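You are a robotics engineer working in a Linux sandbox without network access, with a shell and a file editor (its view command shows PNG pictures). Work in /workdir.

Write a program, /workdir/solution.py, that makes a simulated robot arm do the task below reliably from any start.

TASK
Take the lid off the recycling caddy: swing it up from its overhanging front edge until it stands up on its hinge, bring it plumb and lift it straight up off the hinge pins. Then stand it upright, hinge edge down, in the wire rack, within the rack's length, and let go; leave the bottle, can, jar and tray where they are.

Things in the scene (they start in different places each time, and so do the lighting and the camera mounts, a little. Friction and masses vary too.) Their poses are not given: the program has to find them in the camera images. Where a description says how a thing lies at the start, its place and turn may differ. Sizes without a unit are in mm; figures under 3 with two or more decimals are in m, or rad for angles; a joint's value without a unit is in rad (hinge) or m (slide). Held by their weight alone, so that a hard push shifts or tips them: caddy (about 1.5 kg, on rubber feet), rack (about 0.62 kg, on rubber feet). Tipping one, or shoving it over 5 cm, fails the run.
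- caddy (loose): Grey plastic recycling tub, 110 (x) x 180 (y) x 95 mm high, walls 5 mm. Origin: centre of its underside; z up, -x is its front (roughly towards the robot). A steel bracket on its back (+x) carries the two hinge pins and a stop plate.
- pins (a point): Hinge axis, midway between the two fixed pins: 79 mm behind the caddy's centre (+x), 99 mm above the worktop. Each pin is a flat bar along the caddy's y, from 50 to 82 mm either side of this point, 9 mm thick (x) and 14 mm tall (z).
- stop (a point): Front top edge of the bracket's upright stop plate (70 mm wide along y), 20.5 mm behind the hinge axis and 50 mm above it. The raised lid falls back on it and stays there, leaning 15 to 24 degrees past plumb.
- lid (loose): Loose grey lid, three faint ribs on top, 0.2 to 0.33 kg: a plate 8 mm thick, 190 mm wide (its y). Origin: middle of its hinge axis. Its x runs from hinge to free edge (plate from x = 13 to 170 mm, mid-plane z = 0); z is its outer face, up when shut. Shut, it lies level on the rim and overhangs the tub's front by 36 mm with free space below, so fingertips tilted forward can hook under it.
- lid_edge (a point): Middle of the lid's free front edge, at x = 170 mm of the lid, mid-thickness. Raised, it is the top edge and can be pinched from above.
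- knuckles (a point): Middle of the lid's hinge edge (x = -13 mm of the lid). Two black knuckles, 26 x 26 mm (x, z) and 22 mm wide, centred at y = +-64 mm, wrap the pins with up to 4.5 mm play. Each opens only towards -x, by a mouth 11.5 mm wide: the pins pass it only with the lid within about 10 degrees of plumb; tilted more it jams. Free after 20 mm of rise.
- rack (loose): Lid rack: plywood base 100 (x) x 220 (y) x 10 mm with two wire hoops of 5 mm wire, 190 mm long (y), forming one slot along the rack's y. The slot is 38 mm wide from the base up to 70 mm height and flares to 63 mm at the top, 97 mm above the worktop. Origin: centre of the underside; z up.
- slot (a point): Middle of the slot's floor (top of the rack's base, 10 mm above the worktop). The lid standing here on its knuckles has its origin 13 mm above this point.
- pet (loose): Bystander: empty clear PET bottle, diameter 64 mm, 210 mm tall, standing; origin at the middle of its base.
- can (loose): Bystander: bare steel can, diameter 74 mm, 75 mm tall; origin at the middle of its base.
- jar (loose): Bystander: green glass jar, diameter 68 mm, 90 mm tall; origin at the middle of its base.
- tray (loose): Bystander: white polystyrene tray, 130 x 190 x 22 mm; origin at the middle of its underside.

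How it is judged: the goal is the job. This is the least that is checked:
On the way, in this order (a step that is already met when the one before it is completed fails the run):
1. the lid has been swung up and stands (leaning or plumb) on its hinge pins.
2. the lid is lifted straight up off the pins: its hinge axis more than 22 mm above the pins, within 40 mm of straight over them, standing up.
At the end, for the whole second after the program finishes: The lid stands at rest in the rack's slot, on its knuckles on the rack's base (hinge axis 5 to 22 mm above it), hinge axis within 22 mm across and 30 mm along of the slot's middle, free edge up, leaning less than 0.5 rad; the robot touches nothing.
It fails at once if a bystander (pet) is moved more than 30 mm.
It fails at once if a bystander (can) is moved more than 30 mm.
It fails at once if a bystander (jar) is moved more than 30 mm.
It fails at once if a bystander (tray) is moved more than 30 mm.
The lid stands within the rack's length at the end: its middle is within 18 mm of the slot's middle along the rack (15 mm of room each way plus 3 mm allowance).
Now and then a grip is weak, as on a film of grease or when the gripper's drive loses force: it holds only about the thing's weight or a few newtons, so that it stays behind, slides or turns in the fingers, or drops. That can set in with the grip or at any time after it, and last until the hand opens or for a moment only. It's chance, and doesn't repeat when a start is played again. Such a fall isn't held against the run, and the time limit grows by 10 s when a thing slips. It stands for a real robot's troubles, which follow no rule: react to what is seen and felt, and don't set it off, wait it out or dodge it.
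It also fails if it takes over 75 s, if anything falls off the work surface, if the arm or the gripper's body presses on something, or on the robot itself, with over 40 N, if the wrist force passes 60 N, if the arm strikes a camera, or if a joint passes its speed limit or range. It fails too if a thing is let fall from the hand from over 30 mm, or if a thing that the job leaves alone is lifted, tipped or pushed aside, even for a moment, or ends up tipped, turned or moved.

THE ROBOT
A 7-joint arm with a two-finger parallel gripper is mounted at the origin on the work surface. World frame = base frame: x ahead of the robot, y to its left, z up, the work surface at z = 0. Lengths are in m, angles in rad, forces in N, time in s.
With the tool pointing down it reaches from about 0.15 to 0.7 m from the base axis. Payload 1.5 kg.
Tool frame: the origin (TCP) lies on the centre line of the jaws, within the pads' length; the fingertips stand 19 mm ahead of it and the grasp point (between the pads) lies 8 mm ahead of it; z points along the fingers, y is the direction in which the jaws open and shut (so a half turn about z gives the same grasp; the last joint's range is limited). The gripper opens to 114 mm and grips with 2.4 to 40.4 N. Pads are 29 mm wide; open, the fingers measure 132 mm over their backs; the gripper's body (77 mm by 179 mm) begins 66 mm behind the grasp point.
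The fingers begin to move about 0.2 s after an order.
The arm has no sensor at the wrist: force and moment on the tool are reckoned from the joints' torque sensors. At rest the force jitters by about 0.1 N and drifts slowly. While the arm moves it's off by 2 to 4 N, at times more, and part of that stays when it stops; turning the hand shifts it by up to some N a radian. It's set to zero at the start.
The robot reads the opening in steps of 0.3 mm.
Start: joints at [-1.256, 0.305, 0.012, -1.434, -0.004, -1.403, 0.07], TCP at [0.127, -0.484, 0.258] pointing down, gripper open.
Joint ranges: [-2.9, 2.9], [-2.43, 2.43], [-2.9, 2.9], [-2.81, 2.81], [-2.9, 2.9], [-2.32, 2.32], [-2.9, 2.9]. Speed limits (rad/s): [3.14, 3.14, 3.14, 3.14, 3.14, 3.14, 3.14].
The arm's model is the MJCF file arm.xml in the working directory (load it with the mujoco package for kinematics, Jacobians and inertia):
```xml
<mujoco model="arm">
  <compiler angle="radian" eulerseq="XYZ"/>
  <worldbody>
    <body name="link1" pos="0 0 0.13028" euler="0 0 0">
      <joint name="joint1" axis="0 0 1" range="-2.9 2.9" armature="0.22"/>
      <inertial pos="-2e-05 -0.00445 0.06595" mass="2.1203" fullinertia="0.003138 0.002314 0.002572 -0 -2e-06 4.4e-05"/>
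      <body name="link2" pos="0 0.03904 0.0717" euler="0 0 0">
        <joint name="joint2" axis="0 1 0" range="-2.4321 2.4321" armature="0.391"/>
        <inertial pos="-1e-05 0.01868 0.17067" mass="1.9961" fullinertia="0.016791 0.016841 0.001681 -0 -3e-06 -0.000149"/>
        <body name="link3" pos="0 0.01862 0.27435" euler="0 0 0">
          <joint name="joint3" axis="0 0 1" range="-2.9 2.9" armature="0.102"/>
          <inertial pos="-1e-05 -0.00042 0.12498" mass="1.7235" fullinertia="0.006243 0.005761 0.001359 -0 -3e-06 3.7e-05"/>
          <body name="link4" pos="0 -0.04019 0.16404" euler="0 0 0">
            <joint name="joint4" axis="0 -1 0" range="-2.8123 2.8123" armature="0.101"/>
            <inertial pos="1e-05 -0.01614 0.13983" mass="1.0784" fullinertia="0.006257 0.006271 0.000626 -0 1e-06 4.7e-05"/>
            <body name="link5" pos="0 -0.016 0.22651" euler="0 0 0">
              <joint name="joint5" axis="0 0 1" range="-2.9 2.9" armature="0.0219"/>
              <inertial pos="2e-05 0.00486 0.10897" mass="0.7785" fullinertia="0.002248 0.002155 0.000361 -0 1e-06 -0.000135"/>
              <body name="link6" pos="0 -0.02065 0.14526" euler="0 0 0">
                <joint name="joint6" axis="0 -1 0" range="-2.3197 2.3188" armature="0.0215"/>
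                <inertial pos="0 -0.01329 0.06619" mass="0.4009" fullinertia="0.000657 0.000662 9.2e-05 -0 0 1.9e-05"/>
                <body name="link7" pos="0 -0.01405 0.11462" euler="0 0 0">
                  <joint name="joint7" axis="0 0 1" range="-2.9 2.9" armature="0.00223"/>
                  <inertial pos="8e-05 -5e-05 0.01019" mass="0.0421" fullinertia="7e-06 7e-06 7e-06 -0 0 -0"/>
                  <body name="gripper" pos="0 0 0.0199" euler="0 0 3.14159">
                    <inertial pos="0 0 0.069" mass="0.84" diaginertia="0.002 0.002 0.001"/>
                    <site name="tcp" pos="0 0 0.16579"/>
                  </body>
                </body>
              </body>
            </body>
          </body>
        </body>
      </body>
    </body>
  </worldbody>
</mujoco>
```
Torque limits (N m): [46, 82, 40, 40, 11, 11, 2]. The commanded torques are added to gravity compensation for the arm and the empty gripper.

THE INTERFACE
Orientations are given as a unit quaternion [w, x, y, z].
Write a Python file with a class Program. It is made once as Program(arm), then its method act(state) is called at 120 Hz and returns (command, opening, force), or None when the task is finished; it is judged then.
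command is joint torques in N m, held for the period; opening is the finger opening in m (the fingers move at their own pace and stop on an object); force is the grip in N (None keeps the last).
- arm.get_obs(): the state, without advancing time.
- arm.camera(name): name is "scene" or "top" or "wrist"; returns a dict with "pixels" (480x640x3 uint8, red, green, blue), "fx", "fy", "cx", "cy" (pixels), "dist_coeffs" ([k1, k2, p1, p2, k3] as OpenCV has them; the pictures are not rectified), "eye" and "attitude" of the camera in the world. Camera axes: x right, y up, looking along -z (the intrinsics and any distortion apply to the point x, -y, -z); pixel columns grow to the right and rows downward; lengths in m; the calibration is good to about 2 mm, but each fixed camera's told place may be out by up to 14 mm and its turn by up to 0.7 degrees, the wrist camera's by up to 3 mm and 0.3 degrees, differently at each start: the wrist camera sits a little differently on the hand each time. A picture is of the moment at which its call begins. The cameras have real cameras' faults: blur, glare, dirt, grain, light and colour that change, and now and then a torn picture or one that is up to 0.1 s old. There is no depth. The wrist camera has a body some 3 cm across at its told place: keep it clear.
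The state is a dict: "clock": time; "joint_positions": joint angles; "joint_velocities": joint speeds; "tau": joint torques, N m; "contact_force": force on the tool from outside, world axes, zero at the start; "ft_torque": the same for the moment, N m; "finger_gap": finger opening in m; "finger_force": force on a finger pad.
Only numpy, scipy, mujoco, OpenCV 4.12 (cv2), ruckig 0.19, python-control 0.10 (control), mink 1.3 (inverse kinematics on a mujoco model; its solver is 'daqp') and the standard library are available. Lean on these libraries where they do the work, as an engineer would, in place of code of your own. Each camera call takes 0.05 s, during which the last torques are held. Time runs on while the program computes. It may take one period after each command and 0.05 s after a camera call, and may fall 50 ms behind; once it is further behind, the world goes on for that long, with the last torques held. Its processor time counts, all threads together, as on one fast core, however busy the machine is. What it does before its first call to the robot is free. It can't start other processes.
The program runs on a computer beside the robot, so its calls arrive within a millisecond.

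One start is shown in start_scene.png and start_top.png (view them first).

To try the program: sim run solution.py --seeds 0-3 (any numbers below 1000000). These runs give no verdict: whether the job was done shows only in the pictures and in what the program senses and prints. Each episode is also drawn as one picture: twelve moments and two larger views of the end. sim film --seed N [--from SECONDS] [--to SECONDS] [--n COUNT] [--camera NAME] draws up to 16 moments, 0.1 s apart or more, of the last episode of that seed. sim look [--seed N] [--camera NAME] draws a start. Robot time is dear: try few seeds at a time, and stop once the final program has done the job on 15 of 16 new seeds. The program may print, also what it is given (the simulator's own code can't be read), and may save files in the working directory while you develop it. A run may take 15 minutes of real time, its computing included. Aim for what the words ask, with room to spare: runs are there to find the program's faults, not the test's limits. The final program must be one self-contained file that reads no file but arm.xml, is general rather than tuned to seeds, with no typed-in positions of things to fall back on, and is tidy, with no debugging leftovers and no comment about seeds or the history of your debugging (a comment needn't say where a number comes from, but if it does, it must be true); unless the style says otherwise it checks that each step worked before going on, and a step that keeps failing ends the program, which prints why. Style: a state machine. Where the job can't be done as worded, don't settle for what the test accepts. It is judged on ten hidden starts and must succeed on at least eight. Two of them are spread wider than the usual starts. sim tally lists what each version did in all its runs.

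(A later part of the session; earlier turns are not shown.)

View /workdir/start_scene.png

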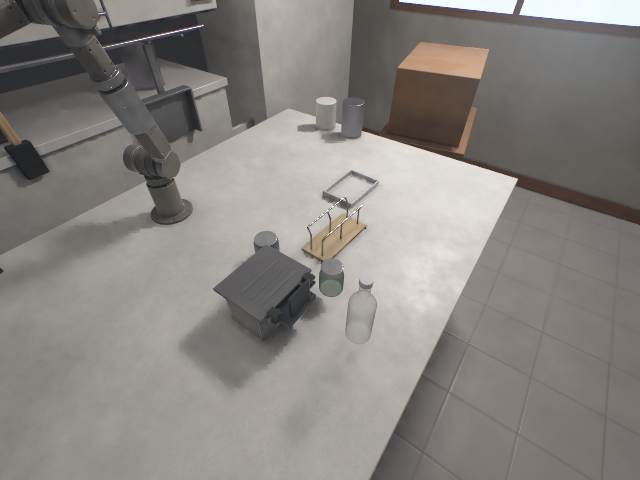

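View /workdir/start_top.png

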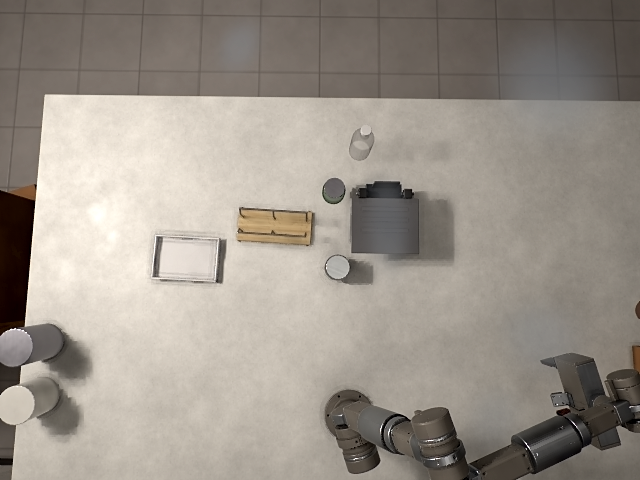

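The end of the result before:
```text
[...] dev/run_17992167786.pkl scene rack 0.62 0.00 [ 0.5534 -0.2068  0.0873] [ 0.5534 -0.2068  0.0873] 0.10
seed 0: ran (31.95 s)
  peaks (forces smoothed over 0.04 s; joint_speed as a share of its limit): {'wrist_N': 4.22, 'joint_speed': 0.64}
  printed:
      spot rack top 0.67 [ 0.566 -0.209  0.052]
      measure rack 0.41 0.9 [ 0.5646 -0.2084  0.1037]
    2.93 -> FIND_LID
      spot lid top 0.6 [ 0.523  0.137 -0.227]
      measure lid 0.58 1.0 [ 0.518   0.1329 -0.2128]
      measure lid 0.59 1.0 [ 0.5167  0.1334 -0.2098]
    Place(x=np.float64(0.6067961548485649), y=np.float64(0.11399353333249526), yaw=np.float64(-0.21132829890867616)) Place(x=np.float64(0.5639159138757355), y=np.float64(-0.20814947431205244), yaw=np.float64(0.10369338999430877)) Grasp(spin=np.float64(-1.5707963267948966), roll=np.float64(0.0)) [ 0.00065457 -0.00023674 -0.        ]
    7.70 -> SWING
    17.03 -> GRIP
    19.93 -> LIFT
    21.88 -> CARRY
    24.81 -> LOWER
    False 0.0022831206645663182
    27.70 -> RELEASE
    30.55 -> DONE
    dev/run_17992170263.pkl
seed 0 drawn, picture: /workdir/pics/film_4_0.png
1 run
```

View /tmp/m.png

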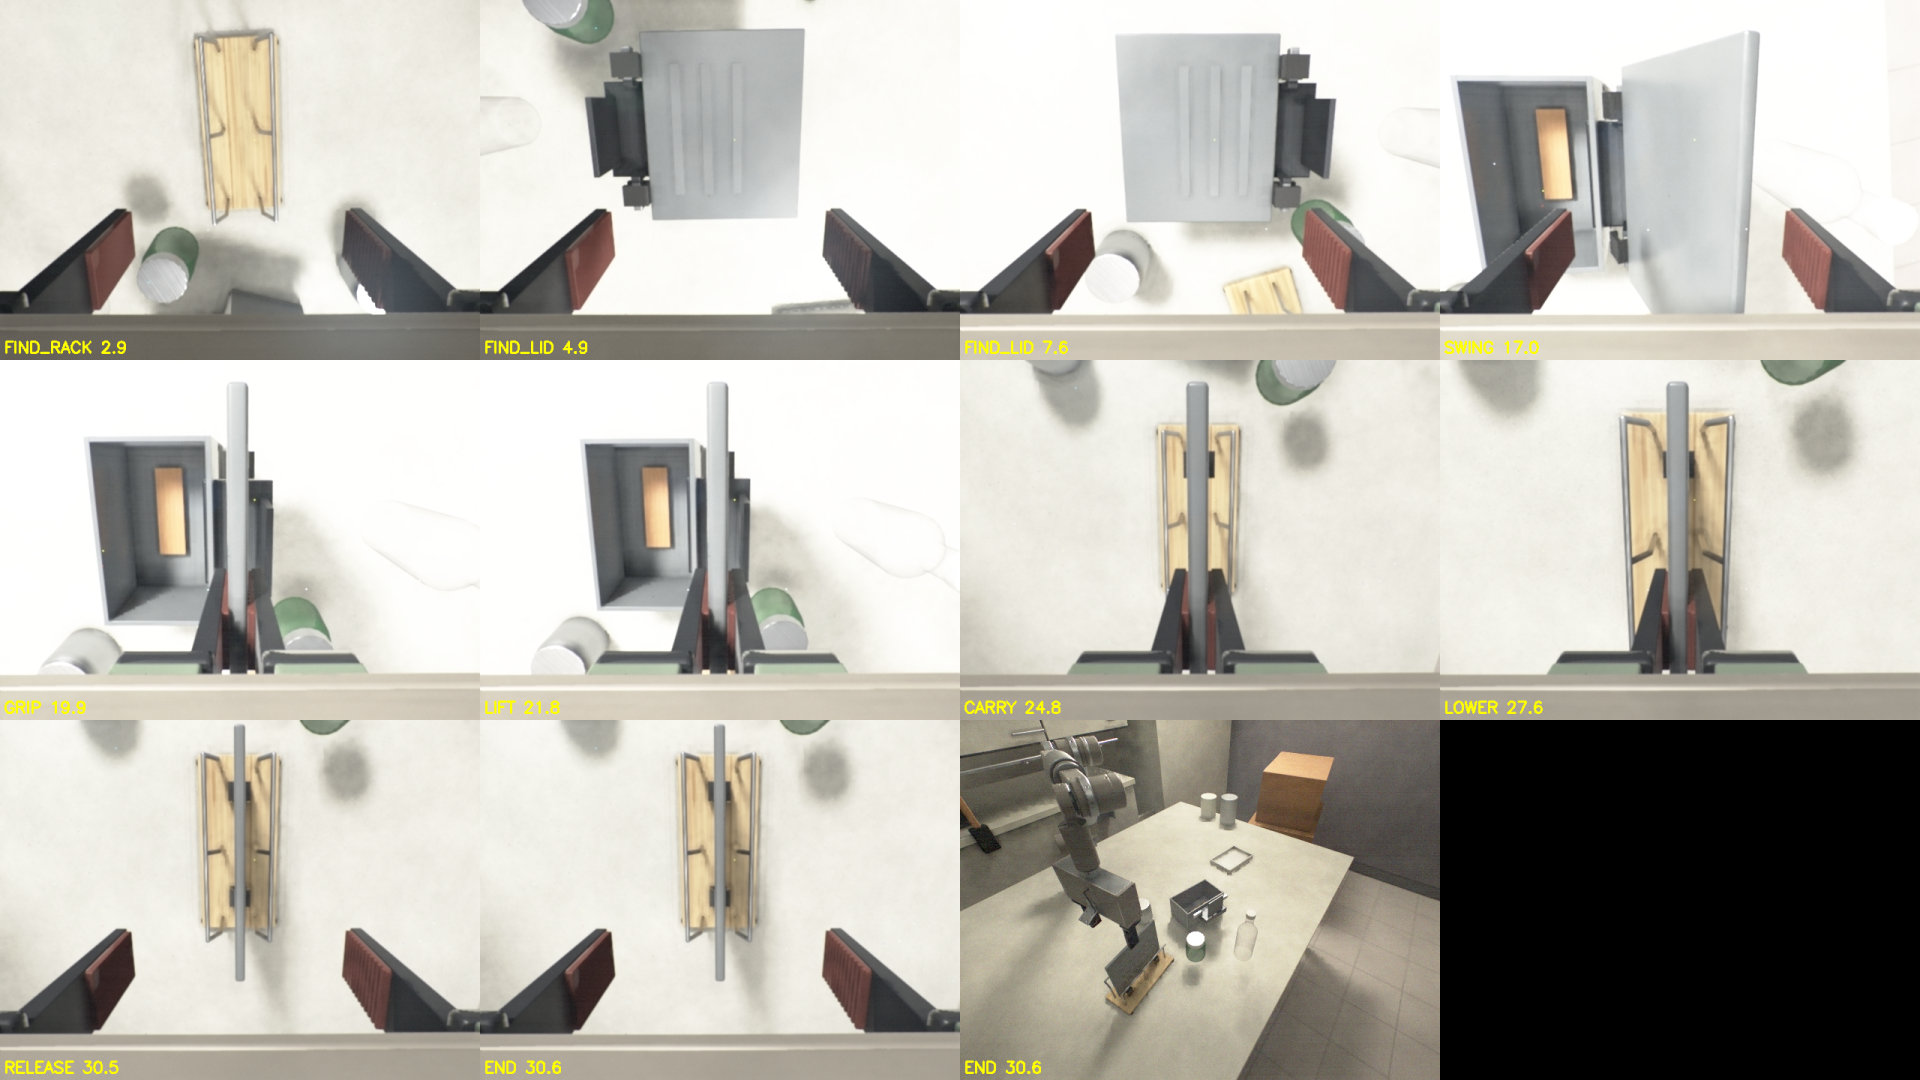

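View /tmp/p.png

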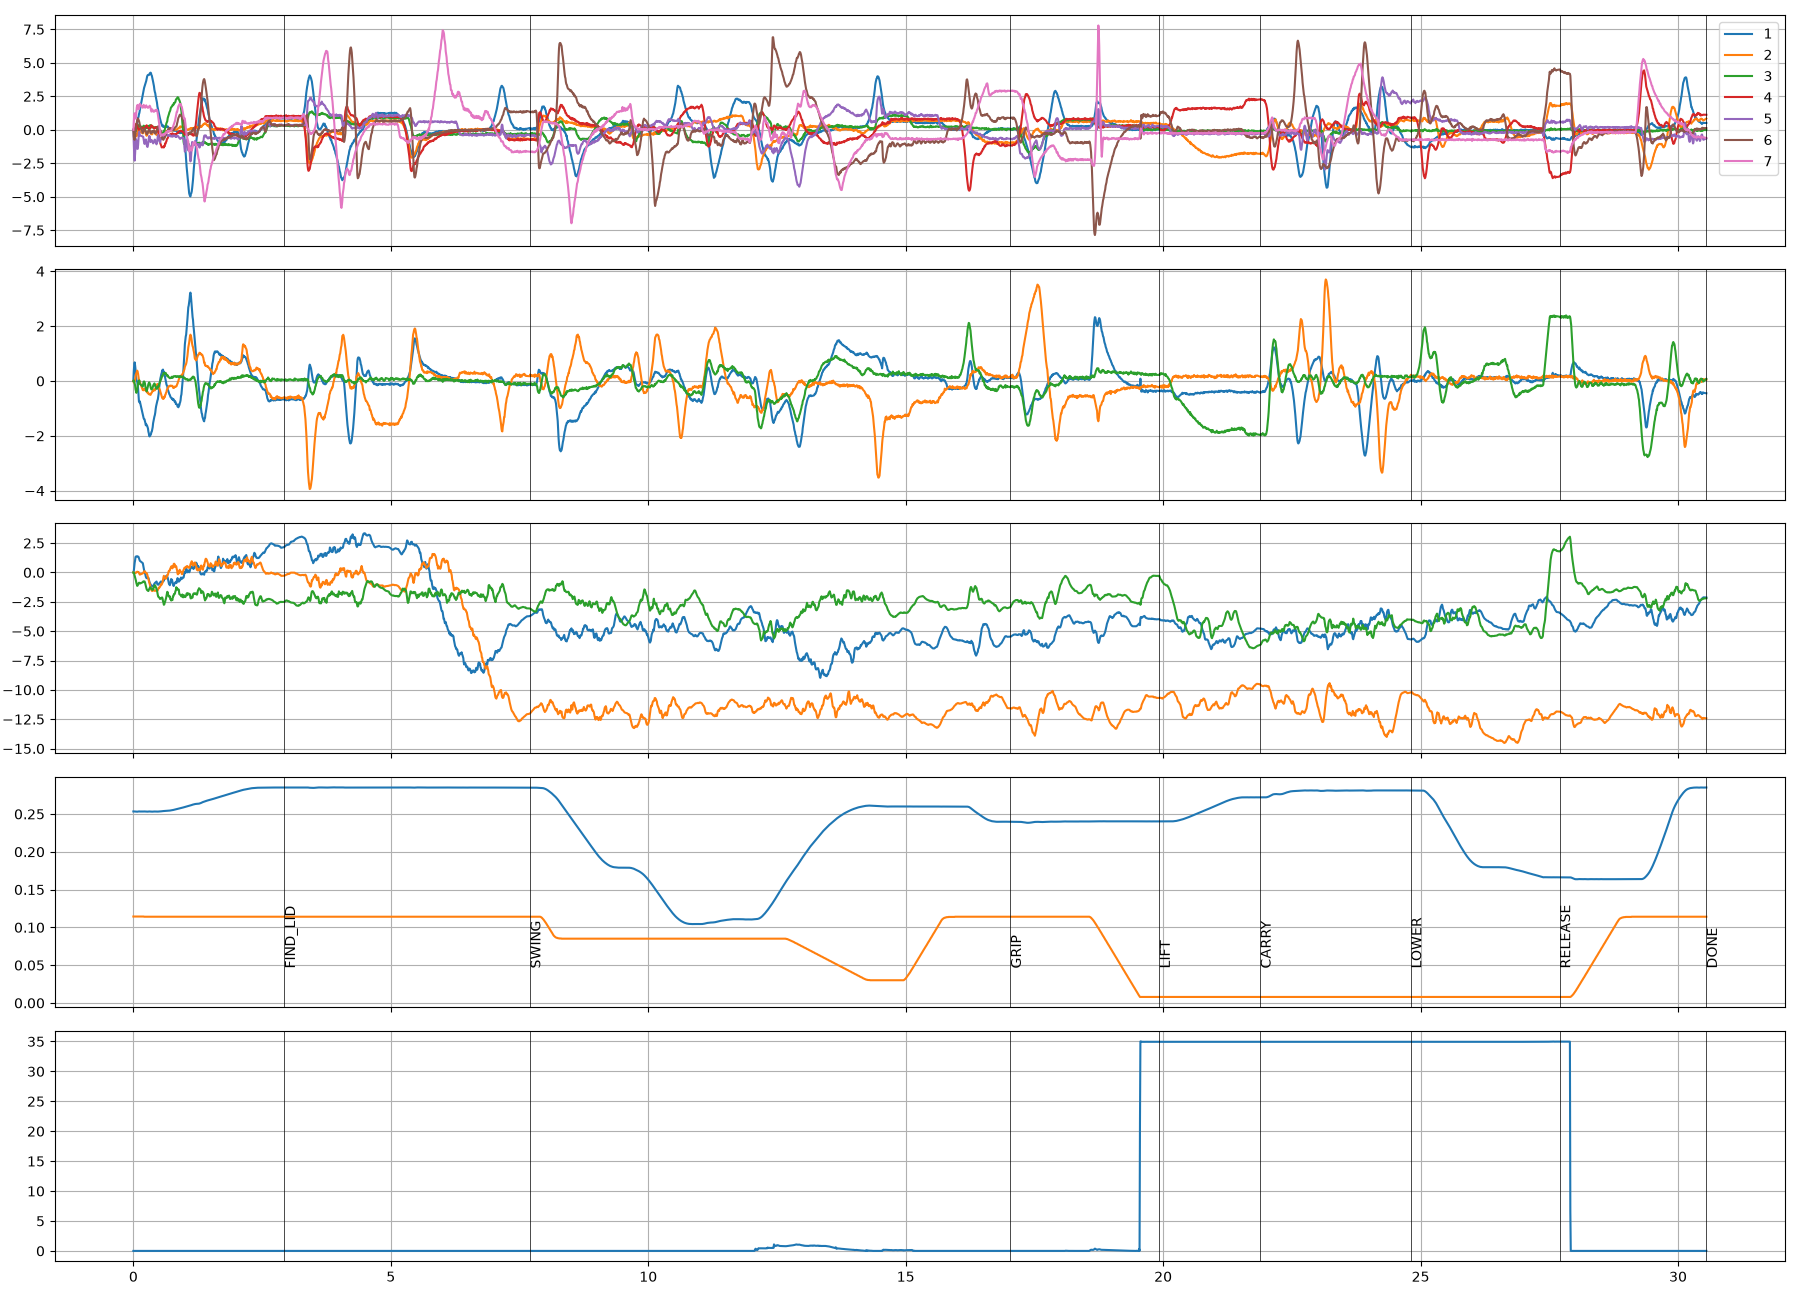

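```bash
cd /workdir; python - <<'E'
s=open('solution.py').read()
def rep(a,b,n=1):
    global s
    assert s.count(a)>=1,a
    s=s.replace(a,b)
rep('''VIEW_HEIGHT = 0.285                     # TCP height for looking and for empty travel
VIEW_SHIFT = 0.036                      # TCP offset that frames a thing clear of the fingers
''','''LOW_VIEW, HIGH_VIEW = (0.285, 0.036), (0.335, 0.010)    # TCP height and sideways offset
''')
rep('''CAGE_BACK = 0.028                       # open jaws this far behind the pins span the leaning lid
''','''STOP_LEAN = np.radians(24)              # the most the lid leans on its stop
''')
rep("CARRY_HEIGHT = RACK_TOP + KNUCKLE + 0.030       # of the lid's hinge axis","""SEATED = RACK_FLOOR + KNUCKLE           # heights of the lid's hinge axis
CARRY_HEIGHT = RACK_TOP + KNUCKLE + 0.040
SLIP_ALLOWED, OFF_CENTRE_ALLOWED = 0.006, 0.010""")
rep('''def view_pose(place, spin):
    """Pose from which the wrist camera looks down on a place."""
    def tilted(tilt):
        point = place.point(-0.15 * np.tan(tilt), VIEW_SHIFT * np.sign(spin), VIEW_HEIGHT)
        return Pose(*point, place.yaw, tilt, 0.0, spin)
    return within_reach(tilted, 0.3)
''','''def bezier(*poses):
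    curve = BPoly(np.array(poses)[:, None], [0.0, 1.0])
    return lambda share: Pose(*curve(share))


def view_pose(place, spin, view):
    """Pose from which the wrist camera sees a place, clear of the fingers."""
    height, offset = view

    def tilted(tilt):
        point = place.point(-0.15 * np.tan(tilt), offset * np.sign(spin), height)
        return Pose(*point, place.yaw, tilt, 0.0, spin)
    return within_reach(tilted, 0.4)
''')
rep("import CubicSpline","import BPoly, CubicSpline")
a=s.index("    def cage_pose");b=s.index("def choose_grasp")
s=s[:a]+'''    def cage_pose(self, place, height, lean):
        """Pose at which the open jaws stand either side of the lid, leaning or plumb."""
        behind = place.moved(0.4 * LID_FRONT * np.sin(lean))
        return self.pose(behind, height)._replace(tilt=SWING_TILT * max(lean, 0) / STOP_LEAN)

    def lid_frame(self, hand_position, hand_axes):
        """Origin and axes of the lid, if it sits in the hand as planned."""
        planned = self.pose(Place(0.0, 0.0, 0.0), 0.0)
        axes = hand_axes @ planned.axes.T
        return hand_position - axes @ planned.position, axes


'''+s[b:]
a=s.index("    def sample(self");b=s.index("# A level rectangle")
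s=s[:a]+'''    def project(self, points):
        """Pixel (column, row) of world points."""
        local = (points - self.eye) @ self.axes
        depth = np.maximum(local[..., 2], 1e-3)
        x, y = np.clip(local[..., 0] / depth, -2, 2), np.clip(local[..., 1] / depth, -2, 2)
        k1, k2, p1, p2, k3 = self.distortion
        r2 = x * x + y * y
        radial = 1 + r2 * (k1 + r2 * (k2 + r2 * k3))
        return np.stack([x * radial + 2 * p1 * x * y + p2 * (r2 + 2 * x * x),
                         y * radial + 2 * p2 * x * y + p1 * (r2 + 2 * y * y)],
                        -1) * self.focal + self.centre

    def sample(self, colour, pixels):
        """A mix of the log colour channels at a 2-D array of pixel positions."""
        image = cv2.GaussianBlur(self.log_rgb @ np.float32(colour), (0, 0), 0.8)
        return cv2.remap(image, np.float32(pixels), None, cv2.INTER_LINEAR,
                         borderMode=cv2.BORDER_REPLICATE)


'''+s[b:]
rep("view.sample(plate.colour, np.stack([x, y, np.full_like(x, plate.height)], -1))","view.sample(plate.colour, view.project(np.stack([x, y, 0 * x + plate.height], -1)))")
rep("""            profiles = view.sample(plate.colour, points).reshape(pieces, per_piece, -1).mean(1)
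            fall = -np.gradient(profiles, axis=1)""","""            profiles = view.sample(plate.colour, view.project(points))
            fall = -np.gradient(profiles.reshape(pieces, per_piece, -1).mean(1), axis=1)""")
rep("""(-1 / 3, -1 / 3, -1 / 3), 0.07""","DARKNESS, 0.07")
rep('''Plate = namedtuple("Plate", "name half height colour contrast signed patch")
''','''Plate = namedtuple("Plate", "name half height colour contrast signed patch")
DARKNESS = (-1 / 3, -1 / 3, -1 / 3)
''')
rep('''# ---------------------------------------------------------------------------- arm control
''','''Stance = namedtuple("Stance", "score across along rise lean")
ABOVE_FINGERS, ABOVE_PALM = 270, 410    # rows of the wrist picture that the hand leaves clear


def match_upright_lid(view, frame, last_row, across=0.0, along=0.0, rise=0.0, lean=0.0):
    """The stance whose silhouette best meets the picture's edges, out of a grid of them.

    The frame is that of a plumb lid: origin on its hinge axis, x across it and z up it.
    """
    grid = np.stack(np.meshgrid(across, along, rise, lean), -1).reshape(-1, 4)
    origin = frame[0] + grid[:, :3] @ frame[1].T
    axes = frame[1] @ rotation("y", grid[:, 3:])
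    box = np.array([[-LID_THICK / 2, -LID_WIDTH / 2, LID_BACK],
                    [LID_THICK / 2, LID_WIDTH / 2, LID_FRONT]])
    eye = np.einsum("ni,nij->nj", view.eye - origin, axes)
    faces_eye = (eye < box[0], eye > box[1])
    total, weights = np.zeros((2, len(grid)))
    for k, end_i, end_j in product(range(3), (0, 1), (0, 1)):
        i, j = (k + 1) % 3, (k + 2) % 3
        outline = np.flatnonzero(faces_eye[end_i][:, i] != faces_eye[end_j][:, j])
        if not outline.size:
            continue
        edge = np.zeros((14, 3))
        edge[:, k] = box[0, k] + np.linspace(0.1, 0.9, len(edge)) * (box[1, k] - box[0, k])
        edge[:, i], edge[:, j] = box[end_i, i], box[end_j, j]
        pixels = view.project(origin[outline, None] + edge @ axes[outline].transpose(0, 2, 1))
        run = pixels[:, -1:] - pixels[:, :1]
        length = np.linalg.norm(run, axis=-1, keepdims=True) + 1e-6
        normal = 1.5 * run[..., ::-1] * [1, -1] / length
        step = np.abs(view.sample(DARKNESS, pixels + normal)
                      - view.sample(DARKNESS, pixels - normal))
        seen = np.all((pixels > 2) & (pixels < [637, last_row]), -1)
        weight = seen * np.minimum(3 * length[..., 0] / len(edge), 60 / (seen.sum(1)[:, None] + 1))
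        total[outline] += (weight * step / (step + 0.1)).sum(1)
        weights[outline] += weight.sum(1)
    score = total / np.maximum(weights, 150)
    return Stance(score.max(), *grid[score.argmax()])


def steps(low, high, step):
    return np.arange(low, high + step / 2, step)


# ---------------------------------------------------------------------------- arm control
''')
rep("from enum import Enum, auto\n","from enum import Enum, auto\nfrom itertools import product\n")
rep('''    def moved(self, ahead=0.0''','''    def frame(self, z):
        return self.point(z=z), rotation("z", self.yaw)

    def moved(self, ahead=0.0''')
rep('''        length = np.linalg.norm(np.diff(probe[:, :3], axis=0), axis=1).sum()
        turn = np.abs(np.diff(probe[:, 3:], axis=0)).sum(0).max()
''','''        stride = np.diff(probe, axis=0) * (len(probe) - 1)
        length, turn = np.linalg.norm(stride[:, :3], axis=1).max(), np.abs(stride[:, 3:]).max()
''')
rep("    BLEND = 4.0\n    INTEGRAL_RATE = 3.0\n","    BLEND_RATE, INTEGRAL_RATE = 4.0, 3.0\n");rep("self.BLEND ","self.BLEND_RATE ")
a=s.index("class State(Enum)")
s=s[:a]+'''class State(Enum):
    SURVEY = auto()         # rough places from the fixed cameras
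    FIND_RACK = auto()
    FIND_LID = auto()
    SWING = auto()          # swing the shut lid up onto its stop
    CAGE = auto()           # bring the open jaws down round a standing lid
    GRIP = auto()           # draw it plumb and pinch it
    LIFT = auto()
    PUT_BACK = auto()       # after a jam or a slip
    CARRY = auto()
    LOWER = auto()
    RELEASE = auto()
    CHECK_RACK = auto()
    CHECK_CADDY = auto()    # when the lid is neither in the hand nor in the rack
    DONE = auto()


# Where the lid stands: place and height of its hinge axis, and its lean.
Stand = namedtuple("Stand", "place height lean")


class Program:
    def __init__(self, arm):
        self.robot = Robot(arm)
        self.tries = Counter()
        self.guesses = {RACK_BASE: [], SHUT_LID: []}
        self.hinge = self.slot = self.grasp = self.stand = None
        self.gripped = None                     # the lid's stance in the hand when pinched
        self.slip = 0.0                         # how far it has slid out since
        self.jams = 0
        self.state = self.step = None
        self.enter(State.SURVEY)

    def act(self, sensed):
        self.robot.sense(sensed)
        try:
            while self.state is not State.DONE:
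                try:
                    next(self.step)
                    return self.robot.command()
                except StopIteration as finished:
                    self.enter(finished.value)
            print("The lid stands in the rack.")
        except Failure as failure:
            print(f"Stopped in {self.state.name}: {failure}.")
        return None

    def enter(self, state):
        self.state = state
        self.tries[state] += 1
        if self.tries[state] > MAX_TRIES:
            raise Failure(f"this step has already been tried {MAX_TRIES} times")
        if state is not State.DONE:
            self.step = getattr(self, state.name.lower())()

    def retry(self, reason, state):
        print(f"{self.state.name}: {reason}; going to {state.name}.")
        return state

    # ---- seeing and feeling

    def spot(self, camera, plates):
        """Add one camera's idea of where the plates lie to the guesses."""
        def interpret(view):
            for plate in plates:
                score, place = search_plate(view, plate, (0.45, 0.0), 0.5, 0.005)
                if score > 0.25:
                    self.guesses[plate].append(place)
        yield from self.robot.look(camera, interpret)

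    def next_guess(self, plate):
        if not self.guesses[plate]:
            yield from self.robot.travel(OVERVIEW)
            yield from self.spot("wrist", [plate])
        if not self.guesses[plate]:
            raise Failure(f"no camera shows the {plate.name}")
        return self.guesses[plate].pop(0)

    def measure(self, plate, guess, spin):
        """Look down on a plate near a guessed place; its place, or None if it is not there."""
        def interpret(view):
            score, place = search_plate(view, plate, guess, 0.12, 0.0025)
            support, place = fit_plate(view, plate, place)
            print('  measure', plate.name, round(score, 2), support, np.round(place, 4))
            return place if score > 0.2 and support > 0.6 else None

        for _ in range(3):
            yield from self.robot.travel(view_pose(guess, spin, LOW_VIEW))
            yield from self.robot.wait(0.15)
            place = yield from self.robot.look("wrist", interpret)
            if place is not None:
                if np.hypot(place.x - guess.x, place.y - guess.y) < 0.035:
                    return place
                guess = place
        return None

    def see_lid(self, frame, last_row, **grid):
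        """The upright lid's stance as the wrist camera sees it, or None."""
        for _ in range(2):
            stance = yield from self.robot.look(
                "wrist", lambda view: match_upright_lid(view, frame(), last_row, **grid))
            print('  see', np.round(stance, 4))
            if stance.score > LID_SEEN:
                return stance
        return None

    def see_on_stop(self):
        return (yield from self.see_lid(
            lambda: self.hinge.frame(PIN_HEIGHT), ABOVE_PALM, along=steps(-0.009, 0.009, 0.001),
            rise=[-0.003, 0.0, 0.003], lean=steps(0.15, 0.5, 0.004)))

    def held_frame(self):
        return self.grasp.lid_frame(*self.robot.hand_frame())

    def update_slip(self):
        if self.gripped is not None:
            stance = yield from self.see_lid(
                self.held_frame, ABOVE_FINGERS, along=self.gripped.along,
                across=self.gripped.across + steps(-0.0009, 0.0009, 0.0003),
                rise=self.gripped.rise + steps(-GRIP_DEPTH, 0.004, 0.001))
            if stance is not None:
                self.slip = max(self.gripped.rise - stance.rise, 0.0)

    def holding(self):
        return abs(self.robot.gap - LID_THICK) < 0.004

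    def set_down(self, place, height):
        """Lower the lid until it meets something; return how far above the height it did."""
        robot = self.robot
        goal = self.grasp.pose(place, height + self.slip)
        calm = robot.force[2]
        yield from robot.move(goal.shifted([0, 0, -0.008]), 0.025,
                              lambda: robot.force[2] - calm > TOUCH_FORCE or not self.holding())
        return robot.hand_frame()[0][2] - goal.z

    def let_go(self):
        self.robot.load = 0.0
        yield from self.robot.set_gap(FULL_GAP)
        if self.robot.gap < FULL_GAP - 0.01:
            raise Failure("the gripper does not open")

    def rise_clear(self):
        """Draw the open fingers straight up past the lid's top edge."""
        pose = self.robot.pose
        top = self.stand.height + LID_FRONT + FINGERTIP + 0.015
        if pose.z < top:
            yield from self.robot.travel(within_reach(
                lambda tilt: pose._replace(z=top, tilt=pose.tilt + tilt), 0.2), 0.2)

    # ---- the states

    def survey(self):
        for camera in ("top", "scene"):
            yield from self.spot(camera, list(self.guesses))
        return State.FIND_RACK

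    def find_rack(self):
        guess = yield from self.next_guess(RACK_BASE)
        self.slot = yield from self.measure(RACK_BASE, guess, -np.copysign(np.pi / 2, guess.y))
        if self.slot is None:
            return self.retry("no rack seen there", State.FIND_RACK)
        return State.FIND_LID

    def find_lid(self):
        """Measure the shut lid twice, half a turn apart, which cancels the camera's offset."""
        guess = yield from self.next_guess(SHUT_LID)
        spin = np.copysign(np.pi / 2, guess.y)
        first = yield from self.measure(SHUT_LID, guess, spin)
        second = first and (yield from self.measure(SHUT_LID, first, -spin))
        if second is None:
            return self.retry("no shut lid seen there", State.FIND_LID)
        if np.abs(np.subtract(first, second) / [0.016, 0.016, 0.03]).max() > 1:
            self.guesses[SHUT_LID].insert(0, second)
            return self.retry("the two views disagree", State.FIND_LID)
        self.hinge = Place(*np.mean([first, second], 0)).moved(LID_CENTRE)
        self.grasp = choose_grasp(self.hinge, self.slot)
        return State.SWING

    def swing(self):
        robot = self.robot
        hooked, robot.opening = swing_pose(self.hinge, self.grasp, 0.0)
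        below = hooked.shifted(HOOK_CLEARANCE * np.sign(self.grasp.spin) * hooked.axes[:, 1])
        yield from robot.travel(below.shifted(-0.09 * below.axes[:, 2]))
        yield from robot.travel(below, 0.12)
        yield from robot.travel(hooked, 0.05)

        def path(share):
            return swing_pose(self.hinge, self.grasp, share)[0]

        def narrow_jaws(share):
            robot.opening = swing_pose(self.hinge, self.grasp, share)[1]

        if not (yield from robot.follow(path, 0.13, on_the_way=narrow_jaws)):
            raise Failure("something blocks the lid's swing")
        yield from self.let_go()                # the far finger lowers the lid onto its stop
        self.stand = Stand(self.hinge, PIN_HEIGHT, STOP_LEAN)
        yield from robot.travel(self.grasp.cage_pose(*self.stand), 0.1)
        if (yield from self.see_on_stop()) is None:
            return self.retry("the lid is not seen standing", State.CHECK_CADDY)
        return State.GRIP

    def cage(self):
        cage = self.grasp.cage_pose(*self.stand)
        above = cage.shifted([0, 0, GRIP_DEPTH + 0.015])
        yield from self.robot.travel(
            within_reach(lambda tilt: above._replace(tilt=above.tilt + tilt), 0.2))
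        yield from self.robot.travel(cage, 0.08)
        return State.GRIP

    def grip(self):
        robot = self.robot
        yield from robot.travel(self.grasp.pose(self.stand.place, self.stand.height), 0.06)
        yield from robot.set_gap(0.0)
        if not self.holding():
            return self.retry("the jaws did not shut on the lid", self.check_of_stand())
        self.slip = 0.0
        self.gripped = yield from self.see_lid(
            self.held_frame, ABOVE_FINGERS,
            across=steps(-0.005, 0.005, 0.00025), along=steps(-0.012, 0.012, 0.00025))
        return State.LIFT

    def check_of_stand(self):
        return State.CHECK_CADDY if self.stand.height == PIN_HEIGHT else State.CHECK_RACK

    def lift(self):
        robot, (place, height, _) = self.robot, self.stand
        robot.load, robot.yielding, calm = LID_WEIGHT, True, robot.force[2]
        free = yield from robot.move(self.grasp.pose(place, height + LIFT), 0.035,
                                     lambda: calm - robot.force[2] > JAM_FORCE)
        robot.yielding = False
        if not self.holding():
            return self.retry("the lid left the fingers", self.check_of_stand())
        if not free:
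            # The next grip is a little to one side of the pins, then to the other.
            self.jams += 1
            self.stand = Stand(place.moved(0.002 * self.jams * (-1) ** self.jams), height, 0.0)
            return self.retry("the lid is caught", State.PUT_BACK)
        yield from self.update_slip()
        if self.slip > SLIP_ALLOWED:
            return self.retry(f"the lid slipped {1000 * self.slip:.0f} mm", State.PUT_BACK)
        return State.CARRY if height == PIN_HEIGHT else State.LOWER

    def put_back(self):
        place, height, _ = self.stand
        self.slip = min(self.slip, LIFT)
        short = yield from self.set_down(place, height)
        if short > 0.012 and height == PIN_HEIGHT and self.holding():
            return self.retry("the lid is off the pins and will not go back on", State.LIFT)
        self.robot.load = 0.0
        yield from self.robot.set_gap(REGRIP_GAP)
        return State.GRIP

    def carry(self):
        """Forward off the caddy's stop plate, then across on the robot's side of things."""
        robot, height = self.robot, CARRY_HEIGHT + self.slip
        clear = self.grasp.carry_pose(self.hinge.moved(-0.045), height)
        path = bezier(robot.pose, clear, clear,
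                      self.grasp.carry_pose(self.slot.moved(-0.03), height),
                      self.grasp.carry_pose(self.slot, height))
        arrived = yield from robot.follow(path, 0.45, lambda: not self.holding())
        if not self.holding():
            return self.retry("the lid dropped", State.CHECK_RACK)
        if not arrived:
            raise Failure("the lid bumped into something")
        return State.LOWER

    def lower(self):
        robot = self.robot
        self.stand = Stand(self.slot, SEATED, 0.0)
        yield from self.update_slip()
        over = robot.pose
        yield from robot.move(self.grasp.pose(self.slot, SEATED + self.slip + 0.012), 0.15,
                              lambda: not self.holding())
        short = yield from self.set_down(self.slot, SEATED)
        print('  short', round(short, 4))
        if short > 0.05 and self.holding():
            yield from robot.travel(over, 0.1)
            return self.retry("the lid met something above the slot's floor", State.LOWER)
        return State.RELEASE

    def release(self):
        yield from self.let_go()
        return State.CHECK_RACK

    def check_rack(self):
        yield from self.let_go()
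        yield from self.rise_clear()
        yield from self.robot.travel(view_pose(self.slot, self.grasp.spin, HIGH_VIEW))
        stance = yield from self.see_lid(
            lambda: self.slot.frame(SEATED), ABOVE_PALM,
            along=steps(-0.05, 0.05, 0.0015), lean=steps(-0.42, 0.42, 0.006))
        if stance is None:
            return self.retry("the lid is not seen in the rack", State.CHECK_CADDY)
        if abs(stance.along) > OFF_CENTRE_ALLOWED:
            self.stand = Stand(self.slot.moved(0.0, stance.along), SEATED, stance.lean)
            return self.retry(f"the lid is {1000 * stance.along:.0f} mm off centre", State.CAGE)
        return State.DONE

    def check_caddy(self):
        yield from self.let_go()
        yield from self.rise_clear()
        middle = self.hinge.moved(-LID_CENTRE)
        yield from self.robot.travel(view_pose(self.hinge, self.grasp.spin, HIGH_VIEW))
        if (yield from self.see_on_stop()) is not None:
            self.stand = Stand(self.hinge, PIN_HEIGHT, STOP_LEAN)
            return self.retry("the lid leans on its stop", State.CAGE)
        shut = yield from self.measure(SHUT_LID, middle, self.grasp.spin)
        if shut is None or np.hypot(shut.x - middle.x, shut.y - middle.y) > 0.02:
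            raise Failure("the lid is neither on its pins nor in the rack, "
                          "and this program cannot pick up a fallen lid")
        return self.retry("the lid is shut", State.SWING)
'''
rep("LID_WIDTH, LID_THICK =","LID_CENTRE = (LID_BACK + LID_FRONT) / 2\nLID_WIDTH, LID_THICK =")
rep("GRIP_DEPTH, GRIP_FORCE = 0.048, 35.0","GRIP_DEPTH, GRIP_FORCE, REGRIP_GAP = 0.048, 35.0, 0.050")
rep("ABOVE_FINGERS, ABOVE_PALM = 270","LID_SEEN = 0.35                         # least score of a true match\nABOVE_FINGERS, ABOVE_PALM = 270")
rep("def within_reach","OVERVIEW = Pose(0.38, 0.0, 0.45, 0.0, 0.2, 0.0, 0.0)    # the wrist camera sees the whole reach\n\n\ndef within_reach")
rep('''        self.opening = opening
        yield from self.wait(0.3)
''','''        self.opening = opening
        if abs(self.gap - opening) < 0.001:
            return
        yield from self.wait(0.3)
''')
open('solution.py','w').write(s)
E
cat > dev/match.py <<'E'
import sys;sys.path.insert(0,'.')
from solution import *
import pickle,glob,time
np.set_printoptions(precision=4,suppress=True)
K=Kinematics()
for f in sys.argv[1:]:
    log,shots,h,sl,g=pickle.load(open(f,'rb'));h=Place(*h);sl=Place(*sl);g=Grasp(*g);print(f)
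    for c,s,st,r in shots:
        if c!='wrist':continue
        v=View(r);fr=g.lid_frame(*K.hand_frame(st['joint_positions']));t=time.time();o=None
        if s in('SWING','CHECK_CADDY','FIND_LID'):o=match_upright_lid(v,h.frame(PIN_HEIGHT),ABOVE_PALM,along=steps(-0.009, 0.009, 0.001),rise=[-0.003, 0.0, 0.003], lean=steps(0.15, 0.5, 0.004))
        if s=='GRIP':o=G=match_upright_lid(v,fr,ABOVE_FINGERS,across=steps(-0.005, 0.005, 0.00025), along=steps(-0.012, 0.012, 0.00025))
        if s in('LIFT','CARRY','LOWER'):o=match_upright_lid(v,fr,ABOVE_FINGERS,along=G.along,across=G.across + steps(-0.0009, 0.0009, 0.0003),rise=steps(-GRIP_DEPTH, 0.004, 0.001))
        if s in('RELEASE','CHECK_RACK','FIND_RACK'):o=match_upright_lid(v,sl.frame(SEATED), ABOVE_PALM,along=steps(-0.05, 0.05, 0.0015), lean=steps(-0.42, 0.42, 0.006))
        if o:print('  %-12s'%s,np.array(o),'%.2fs'%(time.time()-t))
E
python dev/match.py dev/run_17992170263.pkl
```

```text
dev/run_17992170263.pkl
  FIND_RACK    [ 0.3404  0.     -0.0425  0.     -0.108 ] 0.34s
  FIND_LID     [ 0.2789  0.     -0.      0.      0.43  ] 0.17s
  FIND_LID     [ 0.2614  0.     -0.009   0.      0.286 ] 0.17s
  SWING        [ 0.5142  0.      0.001  -0.003   0.322 ] 0.17s
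  GRIP         [0.5932 0.     0.0005 0.     0.    ] 0.12s
  LIFT         [0.5861 0.     0.0005 0.     0.    ] 0.03s
  CARRY        [ 0.6533  0.      0.0005 -0.005   0.    ] 0.03s
  LOWER        [0.6309 0.     0.0005 0.001  0.    ] 0.03s
  RELEASE      [0.614 0.    0.001 0.    0.   ] 0.32s
```

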